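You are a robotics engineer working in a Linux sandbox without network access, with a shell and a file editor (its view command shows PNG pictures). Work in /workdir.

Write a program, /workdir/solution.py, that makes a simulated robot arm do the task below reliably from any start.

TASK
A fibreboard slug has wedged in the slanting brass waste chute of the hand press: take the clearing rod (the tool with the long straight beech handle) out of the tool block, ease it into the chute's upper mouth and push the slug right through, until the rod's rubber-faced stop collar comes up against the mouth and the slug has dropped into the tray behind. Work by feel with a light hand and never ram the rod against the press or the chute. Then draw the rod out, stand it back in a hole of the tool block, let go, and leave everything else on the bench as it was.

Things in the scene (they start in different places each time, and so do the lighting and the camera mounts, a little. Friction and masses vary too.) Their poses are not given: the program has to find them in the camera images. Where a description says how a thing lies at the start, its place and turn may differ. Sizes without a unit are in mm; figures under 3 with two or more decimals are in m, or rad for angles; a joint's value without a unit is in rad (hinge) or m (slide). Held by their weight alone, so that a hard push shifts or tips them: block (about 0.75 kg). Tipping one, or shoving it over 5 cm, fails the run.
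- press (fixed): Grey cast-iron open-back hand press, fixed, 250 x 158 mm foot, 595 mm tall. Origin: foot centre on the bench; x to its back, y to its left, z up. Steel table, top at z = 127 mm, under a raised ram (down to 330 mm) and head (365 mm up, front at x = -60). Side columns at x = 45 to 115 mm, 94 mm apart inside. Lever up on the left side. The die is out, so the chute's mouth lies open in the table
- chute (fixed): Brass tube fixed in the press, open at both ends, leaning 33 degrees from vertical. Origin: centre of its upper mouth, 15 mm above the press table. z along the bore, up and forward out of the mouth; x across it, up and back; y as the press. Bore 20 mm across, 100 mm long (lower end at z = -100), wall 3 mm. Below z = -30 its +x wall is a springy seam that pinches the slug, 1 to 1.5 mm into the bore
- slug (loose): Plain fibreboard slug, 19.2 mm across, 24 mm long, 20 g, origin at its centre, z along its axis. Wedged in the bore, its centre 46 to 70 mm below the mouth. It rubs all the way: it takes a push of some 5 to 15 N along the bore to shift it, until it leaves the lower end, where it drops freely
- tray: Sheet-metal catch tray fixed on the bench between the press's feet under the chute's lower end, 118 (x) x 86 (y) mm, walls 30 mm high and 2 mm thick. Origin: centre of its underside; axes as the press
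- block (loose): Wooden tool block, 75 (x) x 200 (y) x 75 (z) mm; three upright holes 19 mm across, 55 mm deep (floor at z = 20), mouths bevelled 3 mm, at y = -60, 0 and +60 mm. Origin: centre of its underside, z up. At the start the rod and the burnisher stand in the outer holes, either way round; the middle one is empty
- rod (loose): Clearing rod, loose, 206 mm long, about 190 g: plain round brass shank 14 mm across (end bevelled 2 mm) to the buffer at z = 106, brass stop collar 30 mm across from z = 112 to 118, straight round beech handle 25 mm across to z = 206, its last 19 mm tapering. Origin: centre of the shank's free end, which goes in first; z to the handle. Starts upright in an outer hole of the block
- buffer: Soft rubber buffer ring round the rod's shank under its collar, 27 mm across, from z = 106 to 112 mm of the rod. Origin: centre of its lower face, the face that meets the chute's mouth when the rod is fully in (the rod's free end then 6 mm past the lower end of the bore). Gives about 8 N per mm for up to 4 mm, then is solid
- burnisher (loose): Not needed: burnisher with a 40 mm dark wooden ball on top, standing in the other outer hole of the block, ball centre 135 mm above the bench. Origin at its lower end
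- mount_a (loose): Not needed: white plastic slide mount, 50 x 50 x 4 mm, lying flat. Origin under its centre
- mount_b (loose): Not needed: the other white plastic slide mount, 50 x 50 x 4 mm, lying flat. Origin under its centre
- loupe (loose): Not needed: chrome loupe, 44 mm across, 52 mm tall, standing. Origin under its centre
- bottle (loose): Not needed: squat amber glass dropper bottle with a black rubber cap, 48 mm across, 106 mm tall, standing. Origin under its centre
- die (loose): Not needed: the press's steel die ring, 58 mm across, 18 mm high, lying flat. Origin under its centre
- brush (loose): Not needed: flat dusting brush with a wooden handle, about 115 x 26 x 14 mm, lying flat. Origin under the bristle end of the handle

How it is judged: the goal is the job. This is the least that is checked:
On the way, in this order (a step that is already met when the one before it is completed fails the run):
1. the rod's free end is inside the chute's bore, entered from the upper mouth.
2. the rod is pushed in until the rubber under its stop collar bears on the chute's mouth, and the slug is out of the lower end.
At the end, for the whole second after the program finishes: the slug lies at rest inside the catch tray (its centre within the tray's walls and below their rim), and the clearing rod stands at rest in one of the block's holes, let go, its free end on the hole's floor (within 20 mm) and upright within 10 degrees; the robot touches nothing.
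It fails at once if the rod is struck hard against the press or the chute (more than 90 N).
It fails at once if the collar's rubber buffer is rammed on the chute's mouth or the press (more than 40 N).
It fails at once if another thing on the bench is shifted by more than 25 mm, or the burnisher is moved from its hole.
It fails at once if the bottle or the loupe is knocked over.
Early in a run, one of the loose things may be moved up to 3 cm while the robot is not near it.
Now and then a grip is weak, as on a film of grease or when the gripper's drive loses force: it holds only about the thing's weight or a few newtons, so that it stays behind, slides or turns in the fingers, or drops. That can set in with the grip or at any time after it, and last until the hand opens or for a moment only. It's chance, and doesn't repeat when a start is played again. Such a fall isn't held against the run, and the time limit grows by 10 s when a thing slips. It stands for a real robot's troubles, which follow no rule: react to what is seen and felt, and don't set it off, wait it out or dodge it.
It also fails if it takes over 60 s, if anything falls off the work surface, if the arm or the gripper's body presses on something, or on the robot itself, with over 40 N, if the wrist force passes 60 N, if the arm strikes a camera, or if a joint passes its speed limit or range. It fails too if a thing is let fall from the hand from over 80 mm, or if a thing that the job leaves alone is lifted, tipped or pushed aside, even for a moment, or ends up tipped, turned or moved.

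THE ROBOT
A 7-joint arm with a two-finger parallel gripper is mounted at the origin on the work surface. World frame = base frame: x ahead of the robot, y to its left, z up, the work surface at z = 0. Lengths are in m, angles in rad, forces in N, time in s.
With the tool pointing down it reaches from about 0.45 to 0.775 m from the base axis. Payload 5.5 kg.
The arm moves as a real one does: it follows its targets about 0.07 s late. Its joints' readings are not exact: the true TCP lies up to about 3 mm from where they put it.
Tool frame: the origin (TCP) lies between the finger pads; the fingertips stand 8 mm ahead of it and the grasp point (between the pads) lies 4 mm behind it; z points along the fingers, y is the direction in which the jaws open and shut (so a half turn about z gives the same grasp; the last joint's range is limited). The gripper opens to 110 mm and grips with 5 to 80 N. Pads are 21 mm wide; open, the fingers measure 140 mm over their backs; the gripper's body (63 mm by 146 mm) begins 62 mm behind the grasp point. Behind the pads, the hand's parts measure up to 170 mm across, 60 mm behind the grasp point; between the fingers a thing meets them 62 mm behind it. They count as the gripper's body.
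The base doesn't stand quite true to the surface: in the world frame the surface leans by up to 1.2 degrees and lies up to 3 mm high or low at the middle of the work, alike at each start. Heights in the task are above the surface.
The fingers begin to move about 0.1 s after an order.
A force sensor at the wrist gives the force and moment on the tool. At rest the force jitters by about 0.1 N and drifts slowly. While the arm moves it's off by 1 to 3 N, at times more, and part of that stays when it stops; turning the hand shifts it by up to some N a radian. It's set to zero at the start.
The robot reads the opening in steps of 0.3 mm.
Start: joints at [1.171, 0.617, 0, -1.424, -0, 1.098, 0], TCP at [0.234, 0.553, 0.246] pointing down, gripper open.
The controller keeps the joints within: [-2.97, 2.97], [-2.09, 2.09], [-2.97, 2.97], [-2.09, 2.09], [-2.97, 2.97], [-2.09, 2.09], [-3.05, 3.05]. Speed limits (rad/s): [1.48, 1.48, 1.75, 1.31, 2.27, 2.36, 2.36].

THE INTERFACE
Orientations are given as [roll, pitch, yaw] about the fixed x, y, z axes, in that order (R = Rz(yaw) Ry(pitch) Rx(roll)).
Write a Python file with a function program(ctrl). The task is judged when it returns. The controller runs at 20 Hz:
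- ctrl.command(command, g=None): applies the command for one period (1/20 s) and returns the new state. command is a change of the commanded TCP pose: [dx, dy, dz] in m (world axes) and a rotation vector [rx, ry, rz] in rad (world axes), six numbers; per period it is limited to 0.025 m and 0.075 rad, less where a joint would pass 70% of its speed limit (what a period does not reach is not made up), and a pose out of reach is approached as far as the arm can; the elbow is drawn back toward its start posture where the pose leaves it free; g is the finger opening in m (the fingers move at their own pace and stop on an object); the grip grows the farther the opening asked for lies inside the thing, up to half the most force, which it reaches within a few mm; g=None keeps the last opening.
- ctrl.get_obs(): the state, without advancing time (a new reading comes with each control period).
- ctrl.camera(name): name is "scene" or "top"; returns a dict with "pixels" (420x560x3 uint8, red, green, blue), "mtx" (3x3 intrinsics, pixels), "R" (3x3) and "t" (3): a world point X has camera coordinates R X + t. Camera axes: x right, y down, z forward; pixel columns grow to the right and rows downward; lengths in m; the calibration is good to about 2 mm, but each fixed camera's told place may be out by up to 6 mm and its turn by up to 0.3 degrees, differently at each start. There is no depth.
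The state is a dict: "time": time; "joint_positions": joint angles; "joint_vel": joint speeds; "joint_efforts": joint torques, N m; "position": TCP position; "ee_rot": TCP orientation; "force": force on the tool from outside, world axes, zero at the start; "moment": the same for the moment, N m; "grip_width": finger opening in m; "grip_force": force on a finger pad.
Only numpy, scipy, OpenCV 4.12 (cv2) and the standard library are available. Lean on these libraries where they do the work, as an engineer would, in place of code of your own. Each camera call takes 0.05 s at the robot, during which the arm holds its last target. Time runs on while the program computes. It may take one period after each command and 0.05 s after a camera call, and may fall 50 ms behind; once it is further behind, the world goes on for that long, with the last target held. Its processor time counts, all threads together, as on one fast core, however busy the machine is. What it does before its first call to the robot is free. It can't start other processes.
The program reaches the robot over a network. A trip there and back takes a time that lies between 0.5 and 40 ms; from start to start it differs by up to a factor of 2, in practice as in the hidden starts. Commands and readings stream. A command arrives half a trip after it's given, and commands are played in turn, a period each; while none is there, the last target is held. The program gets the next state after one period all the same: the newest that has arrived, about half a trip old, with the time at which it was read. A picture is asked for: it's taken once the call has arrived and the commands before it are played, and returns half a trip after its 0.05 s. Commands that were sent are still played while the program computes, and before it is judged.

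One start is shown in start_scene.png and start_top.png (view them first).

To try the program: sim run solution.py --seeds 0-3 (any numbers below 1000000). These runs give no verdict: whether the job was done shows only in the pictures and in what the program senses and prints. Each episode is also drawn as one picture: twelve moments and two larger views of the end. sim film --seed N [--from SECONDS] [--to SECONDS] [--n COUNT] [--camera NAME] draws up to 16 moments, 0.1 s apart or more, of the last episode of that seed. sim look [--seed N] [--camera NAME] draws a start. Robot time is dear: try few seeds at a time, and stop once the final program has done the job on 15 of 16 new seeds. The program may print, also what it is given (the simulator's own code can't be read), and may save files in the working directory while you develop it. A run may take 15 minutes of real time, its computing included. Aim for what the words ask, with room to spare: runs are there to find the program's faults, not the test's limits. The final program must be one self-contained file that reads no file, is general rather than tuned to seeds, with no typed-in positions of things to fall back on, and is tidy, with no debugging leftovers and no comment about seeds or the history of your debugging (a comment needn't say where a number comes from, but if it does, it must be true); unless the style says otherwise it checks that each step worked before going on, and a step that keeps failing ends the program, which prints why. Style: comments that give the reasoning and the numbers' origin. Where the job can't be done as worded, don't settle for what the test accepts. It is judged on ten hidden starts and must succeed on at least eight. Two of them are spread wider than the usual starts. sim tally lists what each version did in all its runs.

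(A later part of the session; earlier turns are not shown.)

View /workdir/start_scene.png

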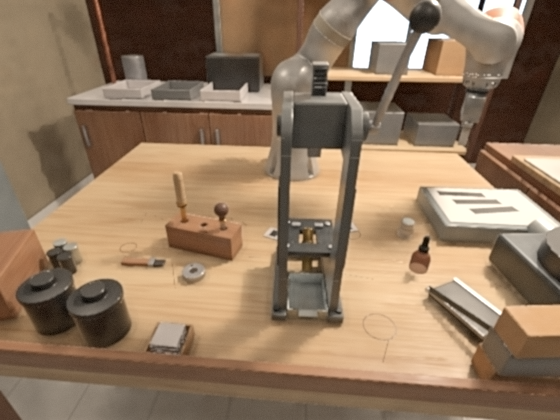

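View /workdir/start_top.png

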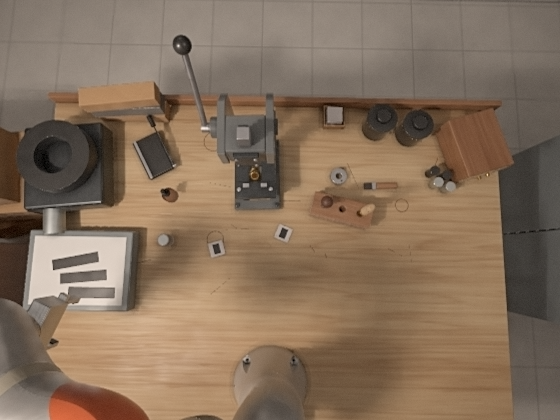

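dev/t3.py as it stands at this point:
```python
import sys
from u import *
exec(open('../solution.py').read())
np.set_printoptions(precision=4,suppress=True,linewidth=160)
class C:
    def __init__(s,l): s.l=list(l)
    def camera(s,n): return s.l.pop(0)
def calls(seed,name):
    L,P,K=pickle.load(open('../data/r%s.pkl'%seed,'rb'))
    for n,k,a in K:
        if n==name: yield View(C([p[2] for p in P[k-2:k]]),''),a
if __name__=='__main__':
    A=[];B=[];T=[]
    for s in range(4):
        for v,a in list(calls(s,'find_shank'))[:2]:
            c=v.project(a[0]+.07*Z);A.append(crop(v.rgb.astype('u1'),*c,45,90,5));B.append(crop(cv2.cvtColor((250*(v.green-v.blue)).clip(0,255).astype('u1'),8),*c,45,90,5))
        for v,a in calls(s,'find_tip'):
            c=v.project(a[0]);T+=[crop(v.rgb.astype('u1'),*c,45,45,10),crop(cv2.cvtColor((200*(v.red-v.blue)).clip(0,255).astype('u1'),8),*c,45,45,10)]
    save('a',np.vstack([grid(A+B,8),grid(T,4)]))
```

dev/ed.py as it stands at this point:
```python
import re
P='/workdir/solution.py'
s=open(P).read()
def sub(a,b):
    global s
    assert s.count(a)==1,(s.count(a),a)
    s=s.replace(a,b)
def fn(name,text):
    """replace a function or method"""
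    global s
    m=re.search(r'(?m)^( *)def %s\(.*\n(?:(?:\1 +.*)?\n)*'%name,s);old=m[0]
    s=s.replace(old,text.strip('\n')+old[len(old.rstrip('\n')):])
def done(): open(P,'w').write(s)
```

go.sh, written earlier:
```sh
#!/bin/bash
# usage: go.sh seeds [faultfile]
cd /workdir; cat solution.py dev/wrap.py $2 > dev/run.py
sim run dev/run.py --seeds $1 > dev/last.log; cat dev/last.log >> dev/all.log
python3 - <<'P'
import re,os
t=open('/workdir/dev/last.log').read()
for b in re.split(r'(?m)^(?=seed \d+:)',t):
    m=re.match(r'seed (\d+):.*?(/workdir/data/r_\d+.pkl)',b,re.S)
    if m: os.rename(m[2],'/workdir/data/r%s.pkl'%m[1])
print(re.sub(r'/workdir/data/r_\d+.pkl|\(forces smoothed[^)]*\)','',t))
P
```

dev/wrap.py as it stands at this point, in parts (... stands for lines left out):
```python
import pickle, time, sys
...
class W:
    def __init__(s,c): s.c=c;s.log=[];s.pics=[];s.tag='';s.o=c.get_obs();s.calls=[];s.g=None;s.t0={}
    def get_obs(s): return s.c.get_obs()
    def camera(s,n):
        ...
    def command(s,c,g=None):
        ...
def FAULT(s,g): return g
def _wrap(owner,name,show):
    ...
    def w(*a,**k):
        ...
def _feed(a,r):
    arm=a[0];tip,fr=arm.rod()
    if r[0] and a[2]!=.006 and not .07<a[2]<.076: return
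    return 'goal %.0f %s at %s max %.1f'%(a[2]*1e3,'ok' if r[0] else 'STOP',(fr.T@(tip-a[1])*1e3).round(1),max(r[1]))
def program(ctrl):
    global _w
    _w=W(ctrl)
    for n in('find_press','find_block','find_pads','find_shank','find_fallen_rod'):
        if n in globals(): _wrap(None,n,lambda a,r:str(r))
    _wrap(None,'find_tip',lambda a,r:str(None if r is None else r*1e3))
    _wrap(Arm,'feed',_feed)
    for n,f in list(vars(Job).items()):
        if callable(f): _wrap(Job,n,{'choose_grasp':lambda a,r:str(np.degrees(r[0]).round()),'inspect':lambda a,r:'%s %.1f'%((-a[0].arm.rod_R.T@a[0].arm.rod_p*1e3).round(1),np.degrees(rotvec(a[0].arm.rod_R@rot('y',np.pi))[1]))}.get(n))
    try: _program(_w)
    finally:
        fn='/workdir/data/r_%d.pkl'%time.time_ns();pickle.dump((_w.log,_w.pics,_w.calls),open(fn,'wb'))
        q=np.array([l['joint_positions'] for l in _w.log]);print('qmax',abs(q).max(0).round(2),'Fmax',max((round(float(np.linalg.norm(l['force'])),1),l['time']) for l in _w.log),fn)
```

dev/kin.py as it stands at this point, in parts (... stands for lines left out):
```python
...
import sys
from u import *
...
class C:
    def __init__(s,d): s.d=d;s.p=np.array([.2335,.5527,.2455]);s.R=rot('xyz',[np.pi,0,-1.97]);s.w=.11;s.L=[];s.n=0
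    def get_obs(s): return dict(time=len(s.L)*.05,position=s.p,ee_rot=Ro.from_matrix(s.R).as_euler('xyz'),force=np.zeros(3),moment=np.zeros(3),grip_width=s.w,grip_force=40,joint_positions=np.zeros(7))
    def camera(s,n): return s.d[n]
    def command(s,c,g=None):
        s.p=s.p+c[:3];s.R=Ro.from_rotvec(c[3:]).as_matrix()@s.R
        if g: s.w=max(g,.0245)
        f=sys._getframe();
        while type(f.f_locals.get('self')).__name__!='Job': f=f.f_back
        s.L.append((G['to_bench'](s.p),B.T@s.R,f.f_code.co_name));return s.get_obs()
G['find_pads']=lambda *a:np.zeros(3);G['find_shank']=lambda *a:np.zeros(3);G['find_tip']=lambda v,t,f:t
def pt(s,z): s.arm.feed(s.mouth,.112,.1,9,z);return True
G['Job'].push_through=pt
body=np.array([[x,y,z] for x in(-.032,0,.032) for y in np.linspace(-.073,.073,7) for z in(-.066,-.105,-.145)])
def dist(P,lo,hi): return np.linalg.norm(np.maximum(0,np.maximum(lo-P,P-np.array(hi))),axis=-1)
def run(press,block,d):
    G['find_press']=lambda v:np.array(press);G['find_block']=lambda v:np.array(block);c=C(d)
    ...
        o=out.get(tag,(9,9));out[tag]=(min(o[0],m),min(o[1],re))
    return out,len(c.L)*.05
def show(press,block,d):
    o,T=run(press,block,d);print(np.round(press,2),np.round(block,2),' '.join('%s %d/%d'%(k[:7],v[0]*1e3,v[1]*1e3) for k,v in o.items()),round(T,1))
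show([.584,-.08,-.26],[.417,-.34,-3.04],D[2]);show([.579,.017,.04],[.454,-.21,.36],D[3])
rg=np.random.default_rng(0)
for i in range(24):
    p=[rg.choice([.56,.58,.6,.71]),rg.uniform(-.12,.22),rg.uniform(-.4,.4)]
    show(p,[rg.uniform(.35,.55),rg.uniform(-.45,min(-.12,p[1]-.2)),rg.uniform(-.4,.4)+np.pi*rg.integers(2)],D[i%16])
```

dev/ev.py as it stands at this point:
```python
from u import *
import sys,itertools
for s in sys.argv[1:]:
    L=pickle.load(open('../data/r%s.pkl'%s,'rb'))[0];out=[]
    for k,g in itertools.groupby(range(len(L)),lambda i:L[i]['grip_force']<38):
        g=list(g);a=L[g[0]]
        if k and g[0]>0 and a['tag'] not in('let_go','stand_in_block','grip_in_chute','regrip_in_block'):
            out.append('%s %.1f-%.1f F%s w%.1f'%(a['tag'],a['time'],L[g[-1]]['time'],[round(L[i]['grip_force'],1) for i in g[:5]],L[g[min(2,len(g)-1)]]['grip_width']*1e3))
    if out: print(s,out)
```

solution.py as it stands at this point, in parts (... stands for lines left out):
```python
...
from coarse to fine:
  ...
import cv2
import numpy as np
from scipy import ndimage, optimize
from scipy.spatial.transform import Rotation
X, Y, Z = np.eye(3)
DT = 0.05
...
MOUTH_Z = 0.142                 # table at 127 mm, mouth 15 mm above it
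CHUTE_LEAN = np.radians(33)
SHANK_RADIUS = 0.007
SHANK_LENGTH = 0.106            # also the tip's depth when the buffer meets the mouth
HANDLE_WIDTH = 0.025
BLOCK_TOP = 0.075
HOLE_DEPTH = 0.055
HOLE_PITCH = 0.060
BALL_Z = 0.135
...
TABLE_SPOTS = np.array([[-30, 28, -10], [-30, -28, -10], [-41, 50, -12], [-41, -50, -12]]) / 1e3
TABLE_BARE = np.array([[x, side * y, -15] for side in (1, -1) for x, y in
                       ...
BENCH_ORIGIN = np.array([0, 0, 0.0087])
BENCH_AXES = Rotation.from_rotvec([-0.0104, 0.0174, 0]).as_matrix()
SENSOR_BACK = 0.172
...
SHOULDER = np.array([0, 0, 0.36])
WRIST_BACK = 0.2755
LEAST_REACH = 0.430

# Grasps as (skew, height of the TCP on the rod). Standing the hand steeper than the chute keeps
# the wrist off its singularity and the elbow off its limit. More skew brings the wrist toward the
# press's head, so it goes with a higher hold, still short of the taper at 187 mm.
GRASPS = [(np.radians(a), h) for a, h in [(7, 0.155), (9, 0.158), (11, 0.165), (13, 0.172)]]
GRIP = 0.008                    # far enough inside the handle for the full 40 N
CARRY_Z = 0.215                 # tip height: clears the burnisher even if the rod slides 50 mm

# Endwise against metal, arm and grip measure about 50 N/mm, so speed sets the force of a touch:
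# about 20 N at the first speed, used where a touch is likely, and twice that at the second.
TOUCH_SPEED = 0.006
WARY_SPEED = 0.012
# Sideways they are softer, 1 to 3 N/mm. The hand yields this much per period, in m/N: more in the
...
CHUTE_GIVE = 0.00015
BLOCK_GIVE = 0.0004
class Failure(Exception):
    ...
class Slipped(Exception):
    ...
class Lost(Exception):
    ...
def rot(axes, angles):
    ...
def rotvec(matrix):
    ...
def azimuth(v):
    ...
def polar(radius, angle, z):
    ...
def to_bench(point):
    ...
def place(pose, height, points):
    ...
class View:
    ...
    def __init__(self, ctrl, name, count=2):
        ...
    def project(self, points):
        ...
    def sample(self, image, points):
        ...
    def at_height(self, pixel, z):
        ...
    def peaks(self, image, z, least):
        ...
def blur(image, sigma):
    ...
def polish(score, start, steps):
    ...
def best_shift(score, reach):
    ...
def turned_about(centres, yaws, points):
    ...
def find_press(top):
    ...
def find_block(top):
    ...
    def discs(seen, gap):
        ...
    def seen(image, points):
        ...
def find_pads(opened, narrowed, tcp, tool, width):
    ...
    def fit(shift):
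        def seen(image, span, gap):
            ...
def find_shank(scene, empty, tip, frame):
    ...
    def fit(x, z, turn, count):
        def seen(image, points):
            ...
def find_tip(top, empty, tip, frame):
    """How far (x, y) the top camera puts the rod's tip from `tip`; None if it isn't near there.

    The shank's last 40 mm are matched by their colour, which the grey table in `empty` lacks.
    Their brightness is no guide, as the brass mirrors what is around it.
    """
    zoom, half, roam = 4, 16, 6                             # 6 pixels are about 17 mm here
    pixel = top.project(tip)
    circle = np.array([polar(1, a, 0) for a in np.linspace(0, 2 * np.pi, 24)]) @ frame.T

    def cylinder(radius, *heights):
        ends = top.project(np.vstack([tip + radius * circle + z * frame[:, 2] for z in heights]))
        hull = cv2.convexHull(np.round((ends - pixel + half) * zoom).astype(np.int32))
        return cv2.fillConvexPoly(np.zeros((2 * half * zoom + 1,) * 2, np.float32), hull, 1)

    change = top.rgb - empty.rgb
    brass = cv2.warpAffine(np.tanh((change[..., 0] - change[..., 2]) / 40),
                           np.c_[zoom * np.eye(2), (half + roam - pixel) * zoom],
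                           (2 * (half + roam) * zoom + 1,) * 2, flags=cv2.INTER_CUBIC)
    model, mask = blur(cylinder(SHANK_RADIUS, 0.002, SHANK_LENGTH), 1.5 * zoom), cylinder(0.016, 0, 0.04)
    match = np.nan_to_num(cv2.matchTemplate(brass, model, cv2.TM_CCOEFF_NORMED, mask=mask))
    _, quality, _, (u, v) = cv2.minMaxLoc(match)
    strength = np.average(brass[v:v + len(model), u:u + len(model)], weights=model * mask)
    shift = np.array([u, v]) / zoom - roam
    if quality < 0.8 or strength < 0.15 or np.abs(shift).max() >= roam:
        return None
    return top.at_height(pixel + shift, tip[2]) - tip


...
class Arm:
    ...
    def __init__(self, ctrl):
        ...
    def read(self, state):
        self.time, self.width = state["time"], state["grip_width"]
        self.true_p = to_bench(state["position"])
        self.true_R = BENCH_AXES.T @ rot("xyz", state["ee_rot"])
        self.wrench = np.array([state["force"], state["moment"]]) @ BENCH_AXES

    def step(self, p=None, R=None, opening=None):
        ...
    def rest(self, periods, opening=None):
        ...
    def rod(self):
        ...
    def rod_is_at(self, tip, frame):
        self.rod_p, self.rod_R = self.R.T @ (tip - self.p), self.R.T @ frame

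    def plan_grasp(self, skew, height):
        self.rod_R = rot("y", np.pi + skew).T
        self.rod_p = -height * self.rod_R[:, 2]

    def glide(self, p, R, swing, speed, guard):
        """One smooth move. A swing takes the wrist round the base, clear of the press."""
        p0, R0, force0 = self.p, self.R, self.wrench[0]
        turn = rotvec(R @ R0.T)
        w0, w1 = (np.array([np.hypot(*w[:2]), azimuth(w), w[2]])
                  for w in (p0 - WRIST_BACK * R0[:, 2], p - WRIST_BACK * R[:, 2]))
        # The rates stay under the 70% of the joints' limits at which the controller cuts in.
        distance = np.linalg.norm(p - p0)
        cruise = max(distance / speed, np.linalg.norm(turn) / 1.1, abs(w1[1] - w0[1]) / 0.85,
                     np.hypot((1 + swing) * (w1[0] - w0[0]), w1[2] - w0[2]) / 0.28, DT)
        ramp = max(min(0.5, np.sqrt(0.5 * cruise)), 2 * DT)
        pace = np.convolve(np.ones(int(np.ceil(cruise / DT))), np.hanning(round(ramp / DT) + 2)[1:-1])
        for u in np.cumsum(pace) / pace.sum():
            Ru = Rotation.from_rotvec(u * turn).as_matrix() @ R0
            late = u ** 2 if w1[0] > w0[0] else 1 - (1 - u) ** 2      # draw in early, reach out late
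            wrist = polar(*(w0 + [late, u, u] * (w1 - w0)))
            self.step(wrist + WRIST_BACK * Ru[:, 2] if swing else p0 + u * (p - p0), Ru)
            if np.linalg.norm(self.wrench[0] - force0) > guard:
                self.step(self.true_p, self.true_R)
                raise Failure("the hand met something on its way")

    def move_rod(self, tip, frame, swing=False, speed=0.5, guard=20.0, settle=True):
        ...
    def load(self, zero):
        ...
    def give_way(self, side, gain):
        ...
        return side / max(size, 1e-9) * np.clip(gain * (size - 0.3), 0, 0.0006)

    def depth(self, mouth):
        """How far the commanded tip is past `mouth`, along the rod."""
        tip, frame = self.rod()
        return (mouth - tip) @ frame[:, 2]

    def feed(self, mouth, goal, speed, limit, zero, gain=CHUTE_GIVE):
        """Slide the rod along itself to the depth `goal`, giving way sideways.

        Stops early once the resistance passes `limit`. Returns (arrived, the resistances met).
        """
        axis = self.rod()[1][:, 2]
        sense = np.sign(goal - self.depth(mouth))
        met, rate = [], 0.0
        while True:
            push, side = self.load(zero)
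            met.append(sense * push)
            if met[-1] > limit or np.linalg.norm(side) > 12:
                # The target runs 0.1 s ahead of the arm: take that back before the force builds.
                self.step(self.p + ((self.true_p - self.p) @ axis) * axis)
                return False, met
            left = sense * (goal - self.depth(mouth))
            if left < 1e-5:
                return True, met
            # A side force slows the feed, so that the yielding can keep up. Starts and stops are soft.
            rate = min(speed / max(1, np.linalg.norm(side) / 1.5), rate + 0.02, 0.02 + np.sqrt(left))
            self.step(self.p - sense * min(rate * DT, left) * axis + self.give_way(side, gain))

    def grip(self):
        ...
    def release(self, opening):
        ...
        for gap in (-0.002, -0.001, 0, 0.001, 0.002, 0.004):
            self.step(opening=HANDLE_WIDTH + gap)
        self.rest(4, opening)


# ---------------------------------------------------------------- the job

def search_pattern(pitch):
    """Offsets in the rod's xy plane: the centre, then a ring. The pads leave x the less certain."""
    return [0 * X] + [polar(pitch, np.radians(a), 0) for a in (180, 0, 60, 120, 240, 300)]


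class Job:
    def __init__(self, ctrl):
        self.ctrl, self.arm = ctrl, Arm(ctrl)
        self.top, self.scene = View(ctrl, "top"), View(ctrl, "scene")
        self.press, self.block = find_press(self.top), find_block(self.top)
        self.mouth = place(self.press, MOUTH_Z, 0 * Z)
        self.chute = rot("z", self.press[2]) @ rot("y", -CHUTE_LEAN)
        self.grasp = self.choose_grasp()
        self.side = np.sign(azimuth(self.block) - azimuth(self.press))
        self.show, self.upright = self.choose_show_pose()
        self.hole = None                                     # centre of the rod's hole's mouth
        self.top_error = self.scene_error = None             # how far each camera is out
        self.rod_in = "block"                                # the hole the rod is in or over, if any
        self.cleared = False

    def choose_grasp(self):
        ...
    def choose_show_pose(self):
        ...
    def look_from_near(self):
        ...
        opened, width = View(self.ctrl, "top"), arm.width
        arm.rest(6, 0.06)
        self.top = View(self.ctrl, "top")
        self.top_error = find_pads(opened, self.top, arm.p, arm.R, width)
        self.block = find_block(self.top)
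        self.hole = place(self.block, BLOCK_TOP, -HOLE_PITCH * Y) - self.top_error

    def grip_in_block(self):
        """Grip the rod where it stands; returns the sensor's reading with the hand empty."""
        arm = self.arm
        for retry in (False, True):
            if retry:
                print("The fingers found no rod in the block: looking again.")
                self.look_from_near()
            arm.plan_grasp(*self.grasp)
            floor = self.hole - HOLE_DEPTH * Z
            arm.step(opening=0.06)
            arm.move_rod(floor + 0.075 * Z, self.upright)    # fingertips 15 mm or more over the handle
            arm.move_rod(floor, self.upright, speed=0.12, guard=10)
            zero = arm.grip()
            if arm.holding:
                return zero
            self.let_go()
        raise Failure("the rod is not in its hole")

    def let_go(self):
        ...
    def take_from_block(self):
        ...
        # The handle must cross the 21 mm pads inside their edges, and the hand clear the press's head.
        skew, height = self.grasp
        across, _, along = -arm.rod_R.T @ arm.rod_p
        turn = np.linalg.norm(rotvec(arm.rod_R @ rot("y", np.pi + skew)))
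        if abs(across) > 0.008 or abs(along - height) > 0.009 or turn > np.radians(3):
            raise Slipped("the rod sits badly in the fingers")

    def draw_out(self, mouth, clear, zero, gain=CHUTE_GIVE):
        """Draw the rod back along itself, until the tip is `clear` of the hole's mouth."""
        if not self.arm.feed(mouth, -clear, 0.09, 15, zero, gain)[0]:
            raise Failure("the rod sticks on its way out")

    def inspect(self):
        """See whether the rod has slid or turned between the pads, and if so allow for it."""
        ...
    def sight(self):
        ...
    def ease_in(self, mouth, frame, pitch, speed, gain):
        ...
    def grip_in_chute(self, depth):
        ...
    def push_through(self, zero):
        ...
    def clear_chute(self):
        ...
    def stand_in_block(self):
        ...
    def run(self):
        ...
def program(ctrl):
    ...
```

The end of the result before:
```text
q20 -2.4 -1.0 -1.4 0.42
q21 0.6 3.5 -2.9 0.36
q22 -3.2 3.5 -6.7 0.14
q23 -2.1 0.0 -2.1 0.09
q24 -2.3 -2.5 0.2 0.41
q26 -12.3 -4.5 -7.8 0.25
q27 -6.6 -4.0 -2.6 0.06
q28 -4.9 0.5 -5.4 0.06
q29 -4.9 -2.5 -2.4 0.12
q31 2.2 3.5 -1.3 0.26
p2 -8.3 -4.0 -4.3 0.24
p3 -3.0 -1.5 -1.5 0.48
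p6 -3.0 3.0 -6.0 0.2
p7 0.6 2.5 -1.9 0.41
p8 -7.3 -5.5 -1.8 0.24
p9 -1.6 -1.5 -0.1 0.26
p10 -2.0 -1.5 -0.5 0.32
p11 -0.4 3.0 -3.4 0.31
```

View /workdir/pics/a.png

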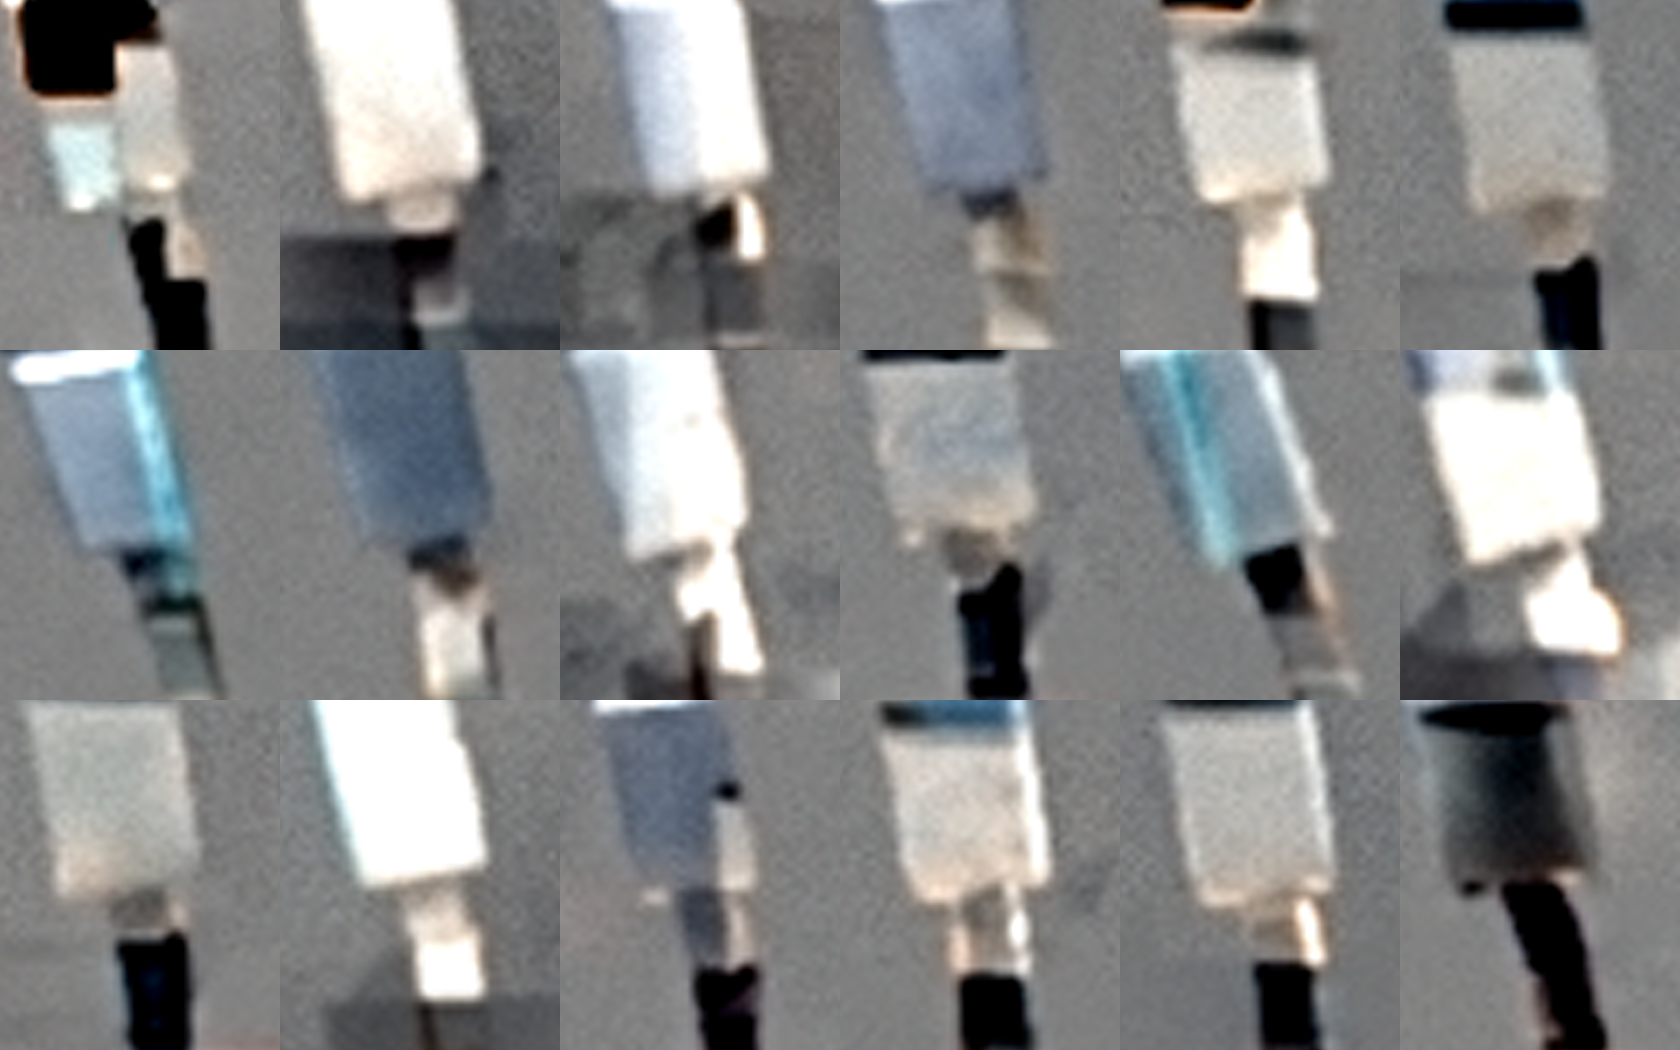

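```bash
cd /workdir/dev; cat > t12.py <<'E'
from t3 import *
body=np.array([[x,y,z] for x in(-.032,0,.032) for y in np.linspace(-.073,.073,7) for z in(.066,.105,.145)])
def dist(P,lo,hi): return np.linalg.norm(np.maximum(0,np.maximum(lo-P,P-np.array(hi))),axis=-1)
def ev(m,yaw,sk,sp,h):
    ch=rot('y',-CHUTE_LEAN);R=ch@rot('z',np.radians(sp))@rot('y',np.radians(sk));cl=9;re=9
    for d in np.linspace(-.112,.03,8):
        p=[0,0,.142]+(h+d)*ch[:,2];P=np.vstack([p+body@R.T,p+.2755*R[:,2],p+.19*R[:,2]]);r=np.r_[np.zeros(len(body)),.08,.055]
        cl=min(cl,*[(dist(P,lo,hi)-r).min() for lo,hi in[([-.03,-.072,.365],[.15,.072,.52]),([-.038,-.035,.365],[0,.035,.5]),([0,-.085,.4],[.08,.13,.75]),([-.002,-.015,.33],[.03,.015,.4])]])
        re=min(re,np.linalg.norm(rot('z',yaw)@P[-2]+[*m,0]-to_bench(SHOULDER)))
    return round(cl*1e3),round(re*1e3)
for m,yaw in(([.553,.015],-.14),([.53,0],0),([.53,.05],.2)):
    print(m,yaw,'now',ev(m,yaw,13,0,.172))
    for sk in(15,20,25,30,35,40,45):
        r=[(ev(m,yaw,sk,sp,.168),sp) for sp in range(-90,91,5)];print('  ',sk,max(((a[1],a[0],sp) for a,sp in r if a[0]>=8),default=None),max(((a[1],a[0],sp) for a,sp in r if a[0]>=8 and sp<0),default=None))
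E
python3 t12.py
```

```text
[0.553, 0.015] -0.14 now (5, 421)
   15 (397, 11, 80) (362, 11, -80)
   20 (411, 10, 80) (365, 10, -80)
   25 (426, 11, 80) (370, 11, -80)
   30 (440, 9, 80) (376, 9, -80)
   35 (455, 10, 80) (384, 10, -80)
   40 (471, 10, 80) (393, 10, -80)
   45 (486, 10, 80) (402, 10, -80)
[0.53, 0] 0 now (5, 398)
   15 (356, 11, 80) (354, 11, -80)
   20 (365, 10, 80) (363, 10, -80)
   25 (376, 11, 80) (373, 11, -80)
   30 (387, 9, 80) (384, 9, -80)
   35 (399, 10, 80) (396, 10, -80)
   40 (412, 10, 80) (408, 10, -80)
   45 (425, 10, 80) (421, 10, -80)
[0.53, 0.05] 0.2 now (5, 401)
   15 (370, 11, -80) (370, 11, -80)
   20 (382, 10, -80) (382, 10, -80)
   25 (394, 11, -80) (394, 11, -80)
   30 (408, 9, -80) (408, 9, -80)
   35 (421, 10, -80) (421, 10, -80)
   40 (436, 10, -80) (436, 10, -80)
   45 (450, 10, -80) (450, 10, -80)
```

```bash
cd /workdir/dev; python3 - <<'E'
from ed import *
import ed
sub("zoom, half, roam = 4, 16, 6                             # 6 pixels are about 17 mm here","zoom, half, roam = 4, 16, 8                             # 8 pixels are about 23 mm here")
sub('''        self.time, self.width = state["time"], state["grip_width"]
''','''        self.width = state["grip_width"]
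        self.weak = state["grip_force"] < 36                # a sound grip reads 40 N
''')
sub("zero, gain=CHUTE_GIVE):\n        \"\"\"Slide","zero, gain, pitch=None):\n        \"\"\"Slide")
sub('''        Stops early once the resistance passes `limit`. Returns (arrived, the resistances met).
        """
        axis = self.rod()[1][:, 2]
''','''        If `pitch` (depth -> angle) is given, the rod also pivots about the mouth by its changes.
        Stops early once the resistance passes `limit`. Returns (arrived, the resistances met).
        """
''')
sub('''            push, side = self.load(zero)
            met''','''            (_, jaws, axis), depth = self.rod()[1].T, self.depth(mouth)
            push, side = self.load(zero)
            met''')
sub("left = sense * (goal - self.depth(mouth))\n","left = sense * (goal - depth)\n")
sub('''            self.step(self.p - sense * min(rate * DT, left) * axis + self.give_way(side, gain))
''','''            advance = sense * min(rate * DT, left)
            turn = Rotation.from_rotvec(jaws * (pitch(depth + advance) - pitch(depth) if pitch else 0)).as_matrix()
            self.step(mouth + turn @ (self.p - advance * axis - mouth) + self.give_way(side, gain), turn @ self.R)
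''')
sub('''    def glide(''','''    def grasp(self):
        """(skew, height of the TCP on the rod, its offset across the pads), as the rod sits now."""
        across, _, height = -self.rod_R.T @ self.rod_p
        return -rotvec(self.rod_R @ rot("y", np.pi))[1], height, across

    def glide(''')
sub("        self.grasp = self.choose_grasp()\n","""        self.grasp = next((grasp for grasp in GRASPS if self.reach(*grasp) > LEAST_REACH), GRASPS[-1])
""")
fn('choose_grasp','''
    def reach(self, skew, height):
        """How near the wrist comes to the shoulder over a straight stroke with this grasp."""
        tcp = self.mouth + np.outer(height + np.linspace(-SHANK_LENGTH, 0.05, 12), self.chute[:, 2])
        wrist = tcp + WRIST_BACK * (self.chute @ rot("y", skew))[:, 2]
        return np.linalg.norm(wrist - to_bench(SHOULDER), axis=1).min()

    def pitch(self, depth):
        """How much steeper than the bore to hold the rod, where the elbow needs it.

        The wrist is 0.4 m from the mouth, so each degree gains 7 mm. The bore's play allows 4 degrees
        near the mouth; this tapers to none at full depth, where the reach is easiest.
        """
        need = (LEAST_REACH - self.reach(*self.arm.grasp()[:2])) / 0.4
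        return np.clip(need, 0, np.radians(4)) * np.clip((SHANK_LENGTH - depth) / 0.08, 0, 1)

    def feed_chute(self, goal, speed, limit, zero):
        return self.arm.feed(self.mouth, goal, speed, limit, zero, CHUTE_GIVE, self.pitch)

    def feed_block(self, goal, speed, limit, zero):
        return self.arm.feed(self.hole, goal, speed, limit, zero, BLOCK_GIVE)
''')
i=ed.s.index("    def grip_in_block");j=ed.s.index("def program(ctrl)")
ed.s=ed.s[:i]+'''    def draw_back(self, feed, depth, zero):
        if not feed(depth, 0.09, 15, zero)[0]:
            raise Failure("the rod sticks on its way out")

    def ease_in(self, feed, mouth, frame, offsets, stages):
        """Feel the tip into a hole by `stages` of (depth, speed), trying each of the `offsets`.

        Returns the sensor's reading with the rod hanging free, or None if no try went in.
        """
        arm, standoff = self.arm, 0.010                      # the rod may have slid this far unseen
        for offset in offsets:
            arm.move_rod(mouth + frame @ (offset + standoff * Z), frame, speed=0.2, guard=12)
            zero = arm.rest(3)
            # 3 N is more than the tip's bevel takes, and is reached on the rim even by a weak grip.
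            if all(feed(goal, speed, 3, zero)[0] for goal, speed in stages if goal > -standoff):
                return zero
            standoff = max(0.002 - arm.depth(mouth), 0.004)
            arm.rest(2)
            feed(-standoff, 0.04, np.inf, zero)
        self.draw_back(feed, -0.05, zero)
        return None

    def inspect(self):
        """See whether the rod has slid or turned between the pads, and if so allow for it."""
        arm = self.arm
        arm.move_rod(self.show, self.upright, swing=True)
        for _ in range(4):
            found = find_shank(View(self.ctrl, "scene"), self.scene, self.show, self.upright)
            if found is None:
                arm.rest(4)                                  # if it has just dropped, the fingers will tell
                continue
            if self.scene_error is None:
                # At the first look the handle is still centred on the pads, so an offset there is
                # the camera's own. So is a height within 7 mm.
                x, z, turn = found
                self.scene_error = np.array([x + 0.16 * turn * (abs(turn) > 0.03), z * (abs(z) < 0.007), 0])
            x, z, turn = found - self.scene_error
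            if max(abs(x), abs(z)) > 0.0025 or abs(turn) > 0.03:                 # beyond the fit's noise
                arm.rod_is_at(self.show + self.upright @ [x, 0, z], self.upright @ rot("y", turn))
            if max(abs(x), abs(z)) < 0.015:
                return
            # A rod that has moved this far may move again as it is set upright: look once more.
            arm.move_rod(self.show, self.upright)
        raise Failure("the scene camera does not show the rod steady in the hand")

    # ---- at the block

    def grip_in_block(self):
        """Come down on the standing rod and grip it; returns the sensor's reading with the hand empty."""
        arm = self.arm
        for retry in (False, True):
            if retry:
                print("The fingers found no rod in the block: looking again.")
                self.look_from_near()
            arm.plan_grasp(*self.grasp)
            floor = self.hole - HOLE_DEPTH * Z
            arm.step(opening=0.06)
            arm.move_rod(floor + 0.075 * Z, self.upright)    # fingertips 15 mm or more over the handle
            arm.move_rod(floor, self.upright, speed=0.12, guard=10)
            zero = arm.grip()
            if arm.holding:
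                return zero
            self.let_go()
        raise Failure("the rod is not in its hole")

    def regrip(self, tip, frame):
        """Let go of the rod where a hole holds it, its tip at about `tip`, and grip it as planned."""
        arm = self.arm
        arm.release(0.046)
        arm.plan_grasp(*self.grasp)
        arm.move_rod(tip, frame, speed=0.1, guard=10)
        zero = arm.grip()
        if not arm.holding:
            raise Failure(f"the fingers find no rod in the {self.rod_in}")
        return zero

    def lift_from_block(self, zero):
        arm = self.arm
        for last in (False, False, True):
            self.hole = np.r_[arm.rod()[0][:2], BLOCK_TOP]   # the hand centred itself as it gripped
            self.draw_back(self.feed_block, 0.012, zero)
            if last or not arm.weak:
                break
            print("The grip has gone weak: setting the rod down to grip it afresh.")
            self.seat(arm.rest(3))
            zero = self.regrip(self.hole - HOLE_DEPTH * Z, self.upright)
        arm.move_rod(np.r_[arm.rod()[0][:2], BALL_Z + 0.06], self.upright, speed=0.22, settle=False)
        self.rod_in = None

    def lower_into_block(self):
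        self.arm.move_rod(np.r_[self.hole[:2], BALL_Z + 0.045], self.upright, settle=False)
        self.rod_in = "block"
        zero = self.ease_in(self.feed_block, self.hole, self.upright, SEARCH, [(0.010, WARY_SPEED)])
        if zero is None:
            self.arm.move_rod(np.r_[self.hole[:2], BALL_Z + 0.06], self.upright, settle=False)
            self.rod_in = None
            raise Slipped("the rod does not find the hole in the block")
        self.seat(zero)

    def seat(self, zero):
        """Lower the rod in its hole until it is felt to stand on the floor."""
        arm = self.arm
        if (self.feed_block(HOLE_DEPTH - 0.009, 0.05, 5, zero)[0]
                and self.feed_block(HOLE_DEPTH + 0.015, 0.008, 2.5, zero)[0]):
            raise Failure("the rod does not meet the floor of the hole")
        if arm.depth(self.hole) < 0.02:
            raise Failure("the rod jams in the block")
        arm.step(arm.p + 0.0002 * Z)                         # take the load off the floor again
        self.hole = np.r_[arm.rod()[0][:2], BLOCK_TOP]

    def let_go(self):
        self.arm.release(0.07)
        self.arm.move_rod(self.arm.rod()[0] + 0.09 * Z, self.upright, speed=0.25)

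    # ---- at the press

    def grasp_will_do(self):
        """The handle must lie inside the pads' edges, the wrist clear the head, and the elbow follow."""
        skew, height, across = self.arm.grasp()
        return (abs(across) < 0.008 and self.grasp[1] - 0.006 < height < 0.182
                and np.radians(-2) < skew < self.grasp[0] + np.radians(2)
                and self.reach(skew, height) > min(LEAST_REACH - 0.02, self.reach(*self.grasp) - 0.01))

    def sight(self):
        """Hold the tip over bare table and look: its offset in the picture is the mouth's too."""
        arm, (across, _, axis) = self.arm, self.chute.T
        table = place(self.press, MOUTH_Z, np.array([-0.042, 0, -0.015]))
        # With the tip 85 mm above the mouth, the wrist is high enough to be drawn in this far.
        tip = self.top.at_height(self.top.project(table), MOUTH_Z + 0.085)
        ray = tip - self.top.eye
        for _ in range(3):
            frame = self.chute @ rot("y", self.pitch(0))
            arm.move_rod(tip - self.top_error, frame, swing=True)
            offset = find_tip(View(self.ctrl, "top"), self.top, tip, frame)
            if offset is None:
                break
            # Carry the offset along the line of sight into the mouth's plane. The tip's colour fades
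            # toward its end: feeling for the bore's walls showed it 3.5 mm further on than it looks.
            offset += 0.0035 * across - ray * (offset @ axis) / (ray @ axis)
            droop = offset @ across
            if droop > -0.006:
                self.mouth = place(self.press, MOUTH_Z, 0 * Z) - self.top_error - offset
                return frame
            # That is more than the calibrated camera is out by: the rod has turned about the pads.
            arm.rod_is_at(arm.rod()[0] + droop * across, frame @ rot("y", -droop / arm.grasp()[1]))
            if not self.grasp_will_do():
                break
        raise Slipped("the rod has turned in the fingers")

    def enter_chute(self):
        """Ease the tip into the mouth; returns the sensor's reading with the rod hanging free."""
        # Beside the tube, the tip would meet the table before it is 24 mm past the mouth.
        stages = [(-0.005, WARY_SPEED), (0.004, TOUCH_SPEED), (0.024, WARY_SPEED)]
        # A miss most likely means that the rod has just slipped, so look again before searching.
        for offsets in (SEARCH[:1], SEARCH):
            frame = self.sight()
            zero = self.ease_in(self.feed_chute, self.mouth, frame, offsets, stages)
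            if zero is not None:
                self.rod_in = "chute"
                return zero
        raise Slipped("the rod does not find the mouth")

    def regrip_in_chute(self, depth):
        """Grip the rod afresh where it lies in the chute, its tip at about `depth`."""
        arm, frame = self.arm, self.chute @ rot("y", self.pitch(depth))
        tip, held = arm.rod()
        zero = self.regrip(tip + arm.depth(self.mouth) * held[:, 2] - depth * frame[:, 2], frame)
        # That reading is of the empty hand: add the rod's 1.9 N, acting about 80 mm from its tip.
        weight = -1.9 * Z
        lever = arm.rod()[0] + 0.08 * frame[:, 2] - (arm.p - SENSOR_BACK * arm.R[:, 2])
        return zero + [weight, np.cross(lever, weight)]

    def push_through(self, zero):
        """Push until the buffer bears on the mouth; False if the hand passes there without feeling it.

        The buffer is known by pushing back 5 N harder than the slug did, at the right depth or
        after the slug has gone. At its 8 N/mm, the arm's delay then adds about 4 N.
        """
        arm, slug, felt, speed = self.arm, 0.0, [], WARY_SPEED
        near, end = SHANK_LENGTH - 0.008, SHANK_LENGTH + 0.009
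        while (depth := arm.depth(self.mouth)) < end - 1e-4:
            speed = min(speed, 0.008) if depth > near else speed
            limit = np.clip(slug + 5, 11, 24)
            arrived, met = self.feed_chute(min(depth + 5 * speed * DT, end), speed, limit, zero)
            felt += met
            if arrived:
                # Hurry only while the slug is felt to slide: then nothing hard can lie ahead.
                sliding = min(met) > 3 and np.ptp(met) < 2.5
                slug = max(slug, np.median(met)) if sliding else slug
                speed = 0.02 if sliding else min(speed, WARY_SPEED)
            elif arm.depth(self.mouth) > near or (slug > 4.5 and depth > 0.07 and min(felt[-20:]) < 1.5):
                return True
            elif limit < 24:
                slug, speed = limit, 0.004                   # a stiffer slug: lean on it by degrees
                arm.rest(3)
            else:                                            # well over the 15 N that a slug takes
                self.feed_chute(-0.05, 0.05, np.inf, zero)
                self.rod_in = None
                raise Slipped(f"the rod jams {depth * 1e3:.0f} mm past the mouth")
        return False

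    def clear_chute(self):
        """Enter the chute (or take the rod up again in it), push the slug out, and withdraw."""
        if self.arm.holding:
            zero = self.enter_chute()
        else:
            # Left behind, the rod has slid down onto its collar, or onto the slug 34 to 58 mm in.
            zero = self.regrip_in_chute(SHANK_LENGTH if self.cleared else 0.052)
        for last in (False, False, True):
            self.cleared = self.cleared or self.push_through(zero)
            if last or (self.cleared and not self.arm.weak):
                break
            print("The grip has given way: gripping the rod afresh in the chute.")
            zero = self.regrip_in_chute(SHANK_LENGTH - 0.004)
        self.draw_back(self.feed_chute, -0.05, zero)         # clear of the mouth even if the rod has slid
        self.rod_in = None
        if not self.cleared:
            raise Slipped("the collar does not come up against the mouth")

    # ---- the whole job

    def carry_on(self):
        """Do the rest of the job from wherever the rod is now."""
        if self.arm.holding and not self.cleared:
            self.inspect()
            self.lower_into_block()
            self.lift_from_block(self.regrip(self.hole - HOLE_DEPTH * Z, self.upright))
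        elif self.rod_in == "block":
            zero = self.grip_in_block()
            if self.cleared:                                 # it dropped home; the grip has shown it there
                return self.let_go()
            self.lift_from_block(zero)
        if self.rod_in is None and not self.cleared:
            self.inspect()
            if not self.grasp_will_do():
                raise Slipped("the rod sits badly in the fingers")
        if self.rod_in == "chute" or not self.cleared:
            self.clear_chute()
        self.inspect()
        self.lower_into_block()
        self.let_go()

    def run(self):
        # Draw in and up first, so as to pass well in front of the press's head.
        via = azimuth(self.arm.p) - 0.35
        self.arm.plan_grasp(*self.grasp)
        self.arm.move_rod(polar(0.35, via, 0.18), rot("z", via - 0.2), swing=True, settle=False)
        self.look_from_near()
        for _ in range(5):
            try:
                return self.carry_on()
            except Slipped as why:
                print(f"Trying again: {why}.")
            except Lost:
                if self.rod_in is None:
                    raise Failure("the rod has dropped out of the fingers on the way") from None
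                print(f"The rod has left the fingers at the {self.rod_in}: gripping it again.")
        raise Failure("the rod keeps slipping")


'''+ed.s[j:]
i=ed.s.index("def search_pattern");j=ed.s.index("class Job")
ed.s=ed.s[:i]+'''# Tries at a hole, in the rod's xy plane. Play and bevel take up about 5 mm, so a ring at 6 mm leaves
# no gaps. The pads leave x the less certain, so it comes first.
SEARCH = [0 * X] + [polar(0.006, np.radians(a), 0) for a in (180, 0, 60, 120, 240, 300)]


'''+ed.s[j:]
sub("CARRY_Z = 0.215 ","CARRY_Z = 0.225 ")
done()
E
python3 - <<'E'
s=open('wrap.py').read()
s=s.replace("a[2]!=.006 and not .07<a[2]<.076","a[2] not in(.010,.024) and not .07<a[2]<.075").replace("if callable(f):","if callable(f) and n not in('pitch','reach','feed_chute','feed_block','grasp_will_do'):")
s=s.replace("'find_press','find_block','find_pads',","'find_press','find_block',")
open('wrap.py','w').write(s)
s=open('kin.py').read().replace("s.arm.feed(s.mouth,.112,.1,9,z)","s.feed_chute(.110,.1,9,z)").replace("lambda v,t,f:t","lambda *a:np.zeros(3)").replace("[.56,.58,.6,.71]","[.53,.54,.56,.6,.71]").replace('range(24)','range(14)')
open('kin.py','w').write(s)
E
sed -i "s/'regrip_in_block'/'regrip'/" ev.py; python3 kin.py;  ./go.sh 24-31 | grep -v drawn; python3 ev.py $(seq 24 31)
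```

```text
[ 0.58 -0.08 -0.26] [ 0.42 -0.34 -3.04] run 338/472 look_fr 69/470 grip_in 113/508 feed_bl 114/545 lift_fr 111/557 inspect 51/427 sight 65/432 ease_in 55/429 feed_ch 15/427 lower_i 111/597 33.6
[0.58 0.02 0.04] [ 0.45 -0.21  0.36] run 241/492 look_fr 61/483 grip_in 180/494 feed_bl 182/598 lift_fr 171/610 inspect 78/435 sight 100/443 ease_in 56/437 feed_ch 8/435 lower_i 151/536 32.6
[ 0.71 -0.03 -0.37] [ 0.35 -0.27  3.47] run 422/463 look_fr 185/462 grip_in 264/439 feed_bl 264/436 lift_fr 264/451 inspect 42/507 sight 72/530 ease_in 56/458 feed_ch 19/541 lower_i 271/499 33.2
[0.56 0.13 0.03] [ 0.54 -0.18  2.74] run 197/482 look_fr 54/476 grip_in 140/502 feed_bl 140/606 lift_fr 140/617 inspect 57/428 sight 81/432 ease_in 55/428 feed_ch 12/428 lower_i 136/506 33.1
[ 0.54 -0.11  0.18] [ 0.39 -0.33  3.17] run 277/492 look_fr 17/488 grip_in 89/509 feed_bl 89/532 lift_fr 89/545 inspect 78/430 sight 96/440 ease_in 56/429 feed_ch 8/429 lower_i 89/589 31.9
[ 0.53  0.02 -0.38] [ 0.37 -0.27  0.12] run 238/492 look_fr 0/486 grip_in 244/502 feed_bl 246/564 lift_fr 237/577 inspect 13/429 sight 26/442 ease_in 51/426 feed_ch 10/425 lower_i 191/560 31.7
[0.54 0.01 0.4 ] [ 0.55 -0.27  3.26] run 179/492 look_fr 10/485 grip_in 124/504 feed_bl 124/628 lift_fr 115/639 inspect 74/428 sight 97/440 ease_in 53/426 feed_ch 10/426 lower_i 98/538 33.3
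[ 0.71  0.01 -0.29] [ 0.49 -0.31  2.99] run 401/463 look_fr 185/461 grip_in 186/506 feed_bl 187/598 lift_fr 182/608 inspect 47/539 sight 79/527 ease_in 56/527 feed_ch 19/539 lower_i 182/620 31.0
[0.56 0.18 0.35] [ 0.42 -0.26 -0.14] run 156/482 look_fr 90/476 grip_in 399/493 feed_bl 400/574 lift_fr 397/585 inspect 76/435 sight 102/440 ease_in 55/436 feed_ch 11/435 lower_i 309/514 33.4
[ 0.6  -0.01 -0.09] [ 0.53 -0.39  3.24] run 294/472 look_fr 87/470 grip_in 211/510 feed_bl 211/662 lift_fr 202/672 inspect 72/435 sight 97/437 ease_in 55/436 feed_ch 14/435 lower_i 196/559 32.8
[0.53 0.16 0.23] [ 0.4  -0.16 -0.35] run 132/492 look_fr 46/481 grip_in 283/489 feed_bl 285/489 lift_fr 282/504 inspect 62/428 sight 85/437 ease_in 50/428 feed_ch 10/428 lower_i 228/517 32.0
[ 0.6  -0.07 -0.04] [ 0.51 -0.41 -0.36] run 323/463 look_fr 100/462 grip_in 270/507 feed_bl 271/711 lift_fr 263/720 inspect 76/429 sight 102/431 ease_in 56/430 feed_ch 20/429 lower_i 257/639 33.2
[ 0.56 -0.05 -0.33] [ 0.47 -0.39  0.14] run 305/492 look_fr 34/486 grip_in 263/499 feed_bl 265/720 lift_fr 256/730 inspect 43/429 sight 56/440 ease_in 56/430 feed_ch 9/429 lower_i 256/669 33.4
[ 0.71  0.2  -0.11] [ 0.37 -0.24  0.34] run 347/463 look_fr 219/461 grip_in 447/506 feed_bl 448/528 lift_fr 445/540 inspect 73/494 sight 100/498 ease_in 56/546 feed_ch 19/573 lower_i 416/500 32.4
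[ 0.56  0.2  -0.  ] [ 0.44 -0.25  0.4 ] run 199/463 look_fr 88/461 grip_in 382/501 feed_bl 382/581 lift_fr 382/592 inspect 35/442 sight 62/441 ease_in 56/440 feed_ch 19/442 lower_i 304/498 33.1
[0.6  0.04 0.21] [ 0.45 -0.3   3.37] run 249/463 look_fr 104/461 grip_in 183/497 feed_bl 184/530 lift_fr 180/542 inspect 76/429 sight 100/434 ease_in 56/431 feed_ch 19/429 lower_i 180/500 32.9
seed 24: ran (46.55 s, 0.19 s of it while the program computed)
  peaks : {'wrist_N': 14.15, 'joint_speed': 0.7}
  printed:
      0.0 find_press [ 0.626   0.1367 -0.0041] cpu 0.16
      0.0 find_block [ 0.569  -0.3882 -3.0497] cpu 0.44
      6.1 find_block [ 0.569  -0.3881 -3.0509] cpu 0.53
     15.6 find_shank [-0.0015 -0.008   0.0255] cpu 0.25
     15.6 inspect [ -4.2  -0.  162.9] -5.5 
     17.7 find_tip [-3.0458  4.2187  0.    ] cpu 0.02
     22.9 feed goal 24 ok at [ -0.  -0. -24.] max 0.2 
     26.4 feed goal 74 ok at [ -1.4  -0.1 -74. ] max 7.3 
    The grip has given way: gripping the rod afresh in the chute.
     32.2 feed goal 106 STOP at [  -1.5   -0.  -103.5] max 13.9 
     36.0 find_shank [-0.0059 -0.0091 -0.003 ] cpu 0.30
     36.0 inspect [  4.9  -0.  164.1] -7.2 
     41.0 feed goal 10 ok at [ -0.  -0. -10.] max 0.5 
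     43.7 feed goal 70 STOP at [ -0.   -0.  -59.8] max 9.9 
    Done: the collar met the mouth and the rod is back in the block.
    qmax [1.17 0.89 0.74 1.96 0.6  1.57 0.78] Fmax (14.5, 32.225) 
seed 25: ran (38.78 s, 0.17 s of it while the program computed)
  peaks : {'wrist_N': 15.69, 'joint_speed': 0.54}
  printed:
      0.0 find_press [ 0.6304  0.0315 -0.0581] cpu 0.15
      0.0 find_block [ 0.4133 -0.273  -3.1287] cpu 0.45
      6.1 find_block [ 0.4133 -0.273  -3.1274] cpu 0.51
     13.4 find_shank [ 0.0004 -0.0039  0.0119] cpu 0.29
     13.4 inspect [ -0.   0. 155.] -7.0 
     15.5 find_tip [-2.2582 -0.7051  0.    ] cpu 0.03
     20.6 feed goal 24 ok at [  0.   0. -24.] max 0.2 
     23.6 feed goal 70 ok at [ -0.  -0. -70.] max 8.2 
     26.3 feed goal 110 STOP at [   0.    -0.8 -108.3] max 14.3 
     30.1 find_shank [-0.0026 -0.0036  0.0349] cpu 0.30
     30.1 inspect [ -2.4  -0.  154.7] -5.0 
     33.9 feed goal 10 ok at [  0.   0. -10.] max 0.7 
     35.9 feed goal 70 STOP at [  0.    0.  -54.8] max 8.0 
    Done: the collar met the mouth and the rod is back in the block.
    qmax [1.17 0.62 0.77 1.97 0.65 1.5  0.78] Fmax (18.0, 35.9417) 
seed 26: ran (40.39 s, 0.17 s of it while the program computed)
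  peaks : {'wrist_N': 13.11, 'joint_speed': 0.56}
  printed:
      0.0 find_press [0.6315 0.0803 0.1236] cpu 0.17
      0.0 find_block [ 0.4944 -0.2245 -0.2245] cpu 0.42
      6.0 find_block [ 0.495  -0.2251 -0.217 ] cpu 0.53
     14.1 find_shank [-0.0025 -0.0068  0.014 ] cpu 0.29
     14.1 inspect [ -0.   0. 155.] -7.0 
     16.4 find_tip [-0.0257  1.469   0.    ] cpu 0.02
     21.5 feed goal 24 ok at [  0.   0. -24.] max 0.4 
     24.8 feed goal 71 ok at [  0.   0. -71.] max 7.2 
     27.2 feed goal 109 STOP at [   0.3    0.4 -107.4] max 13.4 
     31.1 find_shank [-0.0038 -0.0053  0.0225] cpu 0.24
     31.1 inspect [ -0.   0. 155.] -7.0 
     35.5 feed goal 10 ok at [  0.   0. -10.] max 0.4 
     37.6 feed goal 70 STOP at [  0.   0. -55.] max 4.6 
    Done: the collar met the mouth and the rod is back in the block.
    qmax [1.17 0.69 0.75 1.95 0.69 1.46 0.9 ] Fmax (14.0, 27.2) 
seed 27: ran (42.78 s, 0.22 s of it while the program computed)
  peaks : {'wrist_N': 17.16, 'joint_speed': 0.7}
  printed:
      0.0 find_press [ 0.6747 -0.0827 -0.1079] cpu 0.18
      0.0 find_block [ 0.4238 -0.2761 -0.0946] cpu 0.51
      6.2 find_block [ 0.4239 -0.2762 -0.0913] cpu 0.54
     13.6 find_shank [-0.0011 -0.0079 -0.0025] cpu 0.23
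     13.6 inspect [  0.4   0.  162.9] -7.1 
     16.2 find_tip [-6.0937  2.86    0.    ] cpu 0.02
     21.4 feed goal 24 ok at [ -1.3  -0.  -24. ] max 1.0 
     25.1 feed goal 75 ok at [ -2.9  -0.  -75. ] max 5.6 
     28.2 feed goal 115 STOP at [  -3.9   -0.2 -113.5] max 13.4 
     32.7 find_shank [-0.0027 -0.0002  0.0103] cpu 0.22
     32.7 inspect [  0.4   0.  162.9] -7.1 
     36.8 feed goal 10 ok at [  0.   0. -10.] max 0.5 
     39.9 feed goal 70 STOP at [  0.5  -0.8 -63. ] max 13.2 
    Done: the collar met the mouth and the rod is back in the block.
    qmax [1.17 0.64 0.79 1.95 0.63 1.62 0.61] Fmax (19.8, 39.9333) 
seed 28: ran (39.46 s, 0.2 s of it while the program computed)
  peaks : {'wrist_N': 16.93, 'joint_speed': 0.52}
  printed:
      0.0 find_press [ 0.6268  0.0534 -0.2566] cpu 0.16
      0.0 find_block [ 0.5296 -0.2152  2.9942] cpu 0.48
      6.1 find_block [ 0.5296 -0.2152  2.9944] cpu 0.60
     13.8 find_shank [-0.0037 -0.0034  0.0064] cpu 0.25
     13.8 inspect [ -0.   0. 155.] -7.0 
     15.7 find_tip [-0.7711  2.1935  0.    ] cpu 0.02
     20.8 feed goal 24 ok at [  0.   0. -24.] max 0.4 
     24.3 feed goal 72 ok at [  0.   0. -72.] max 9.2 
     26.8 feed goal 110 STOP at [   0.1   -1.3 -108.3] max 15.6 
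     30.4 find_shank [-0.0037 -0.0034  0.0004] cpu 0.20
     30.4 inspect [ -0.   0. 155.] -7.0 
     34.5 feed goal 10 ok at [  0.   0. -10.] max 0.6 
     36.6 feed goal 70 STOP at [  0.    0.  -55.1] max 13.5 
    Done: the collar met the mouth and the rod is back in the block.
    qmax [1.17 0.68 0.74 1.96 0.73 1.47 0.92] Fmax (19.3, 36.6167) 
seed 29: ran (39.66 s, 0.26 s of it while the program computed)
  peaks : {'wrist_N': 16.49, 'joint_speed': 0.54}
  printed:
      0.0 find_press [ 0.5559  0.0146 -0.1447] cpu 0.19
      0.0 find_block [ 0.4466 -0.3462  2.905 ] cpu 0.57
      6.0 find_block [ 0.4469 -0.3467  2.8966] cpu 0.66
     14.0 find_shank [ 0.003  -0.0053  0.0105] cpu 0.28
     14.0 inspect [ -0.   0. 172.] -13.0 
     16.0 find_tip [0.7538 2.128  0.    ] cpu 0.02
     21.0 feed goal 24 ok at [ -0.  -0. -24.] max 0.6 
     24.0 feed goal 70 ok at [ -0.  -0. -70.] max 8.8 
     26.7 feed goal 110 STOP at [  -0.4    0.1 -108.4] max 13.4 
     30.5 find_shank [ 0.0023 -0.0065  0.0157] cpu 0.25
     30.5 inspect [ -0.   0. 172.] -13.0 
     34.7 feed goal 10 ok at [ -0.   0. -10.] max 0.6 
     36.8 feed goal 70 STOP at [ -0.    0.  -55.2] max 13.7 
    Done: the collar met the mouth and the rod is back in the block.
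    qmax [1.17 0.67 0.7  2.05 0.6  1.53 0.7 ] Fmax (20.6, 36.825) 
seed 30: ran (40.58 s, 0.19 s of it while the program computed)
  peaks : {'wrist_N': 15.3, 'joint_speed': 0.61}
  printed:
      0.0 find_press [0.6532 0.0038 0.0372] cpu 0.17
      0.0 find_block [ 0.541  -0.3371 -2.9292] cpu 0.50
      6.2 find_block [ 0.5409 -0.3375 -2.9208] cpu 0.51
     14.3 find_shank [-0.0012 -0.0038  0.007 ] cpu 0.26
     14.3 inspect [ -0.   0. 155.] -7.0 
     16.5 find_tip [-0.7115  0.7333  0.    ] cpu 0.02
     21.6 feed goal 24 ok at [  0.  -0. -24.] max 0.3 
     25.1 feed goal 72 ok at [ -0.   0. -72.] max 5.3 
     27.5 feed goal 110 STOP at [  -0.1    0.3 -107.9] max 12.5 
     31.3 find_shank [-0.0012 -0.0041  0.0062] cpu 0.23
     31.3 inspect [ -0.   0. 155.] -7.0 
     35.6 feed goal 10 ok at [ -0.   0. -10.] max 0.5 
     37.7 feed goal 70 STOP at [ -0.    0.  -55.1] max 11.7 
    Done: the collar met the mouth and the rod is back in the block.
    qmax [1.17 0.76 0.74 1.95 0.65 1.48 0.77] Fmax (17.0, 37.7333) 
seed 31: ran (40.51 s, 0.18 s of it while the program computed)
  peaks : {'wrist_N': 13.85, 'joint_speed': 0.63}
  printed:
      0.0 find_press [ 0.6832  0.1066 -0.009 ] cpu 0.17
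      0.0 find_block [ 0.5621 -0.2204 -0.3271] cpu 0.44
      6.0 find_block [ 0.5633 -0.2204 -0.3124] cpu 0.49
     14.3 find_shank [0.0056 0.0048 0.0065] cpu 0.25
     14.3 inspect [ -0.   0. 155.] -7.0 
     16.4 find_tip [-0.8055  2.1754  0.    ] cpu 0.02
     21.6 feed goal 24 ok at [  0.   0. -24.] max 0.5 
     24.8 feed goal 73 ok at [ -0.   -0.1 -73. ] max 7.6 
     27.3 feed goal 108 STOP at [  -0.1   -0.4 -106.4] max 13.7 
     31.1 find_shank [0.0034 0.0046 0.0124] cpu 0.24
     31.1 inspect [ -0.   0. 155.] -7.0 
     35.6 feed goal 10 ok at [  0.  -0. -10.] max 0.7 
     37.7 feed goal 70 STOP at [  0.  -0. -55.] max 3.5 
    Done: the collar met the mouth and the rod is back in the block.
    qmax [1.17 0.77 0.72 1.95 0.69 1.5  0.93] Fmax (15.5, 27.2583) 
8 run
```

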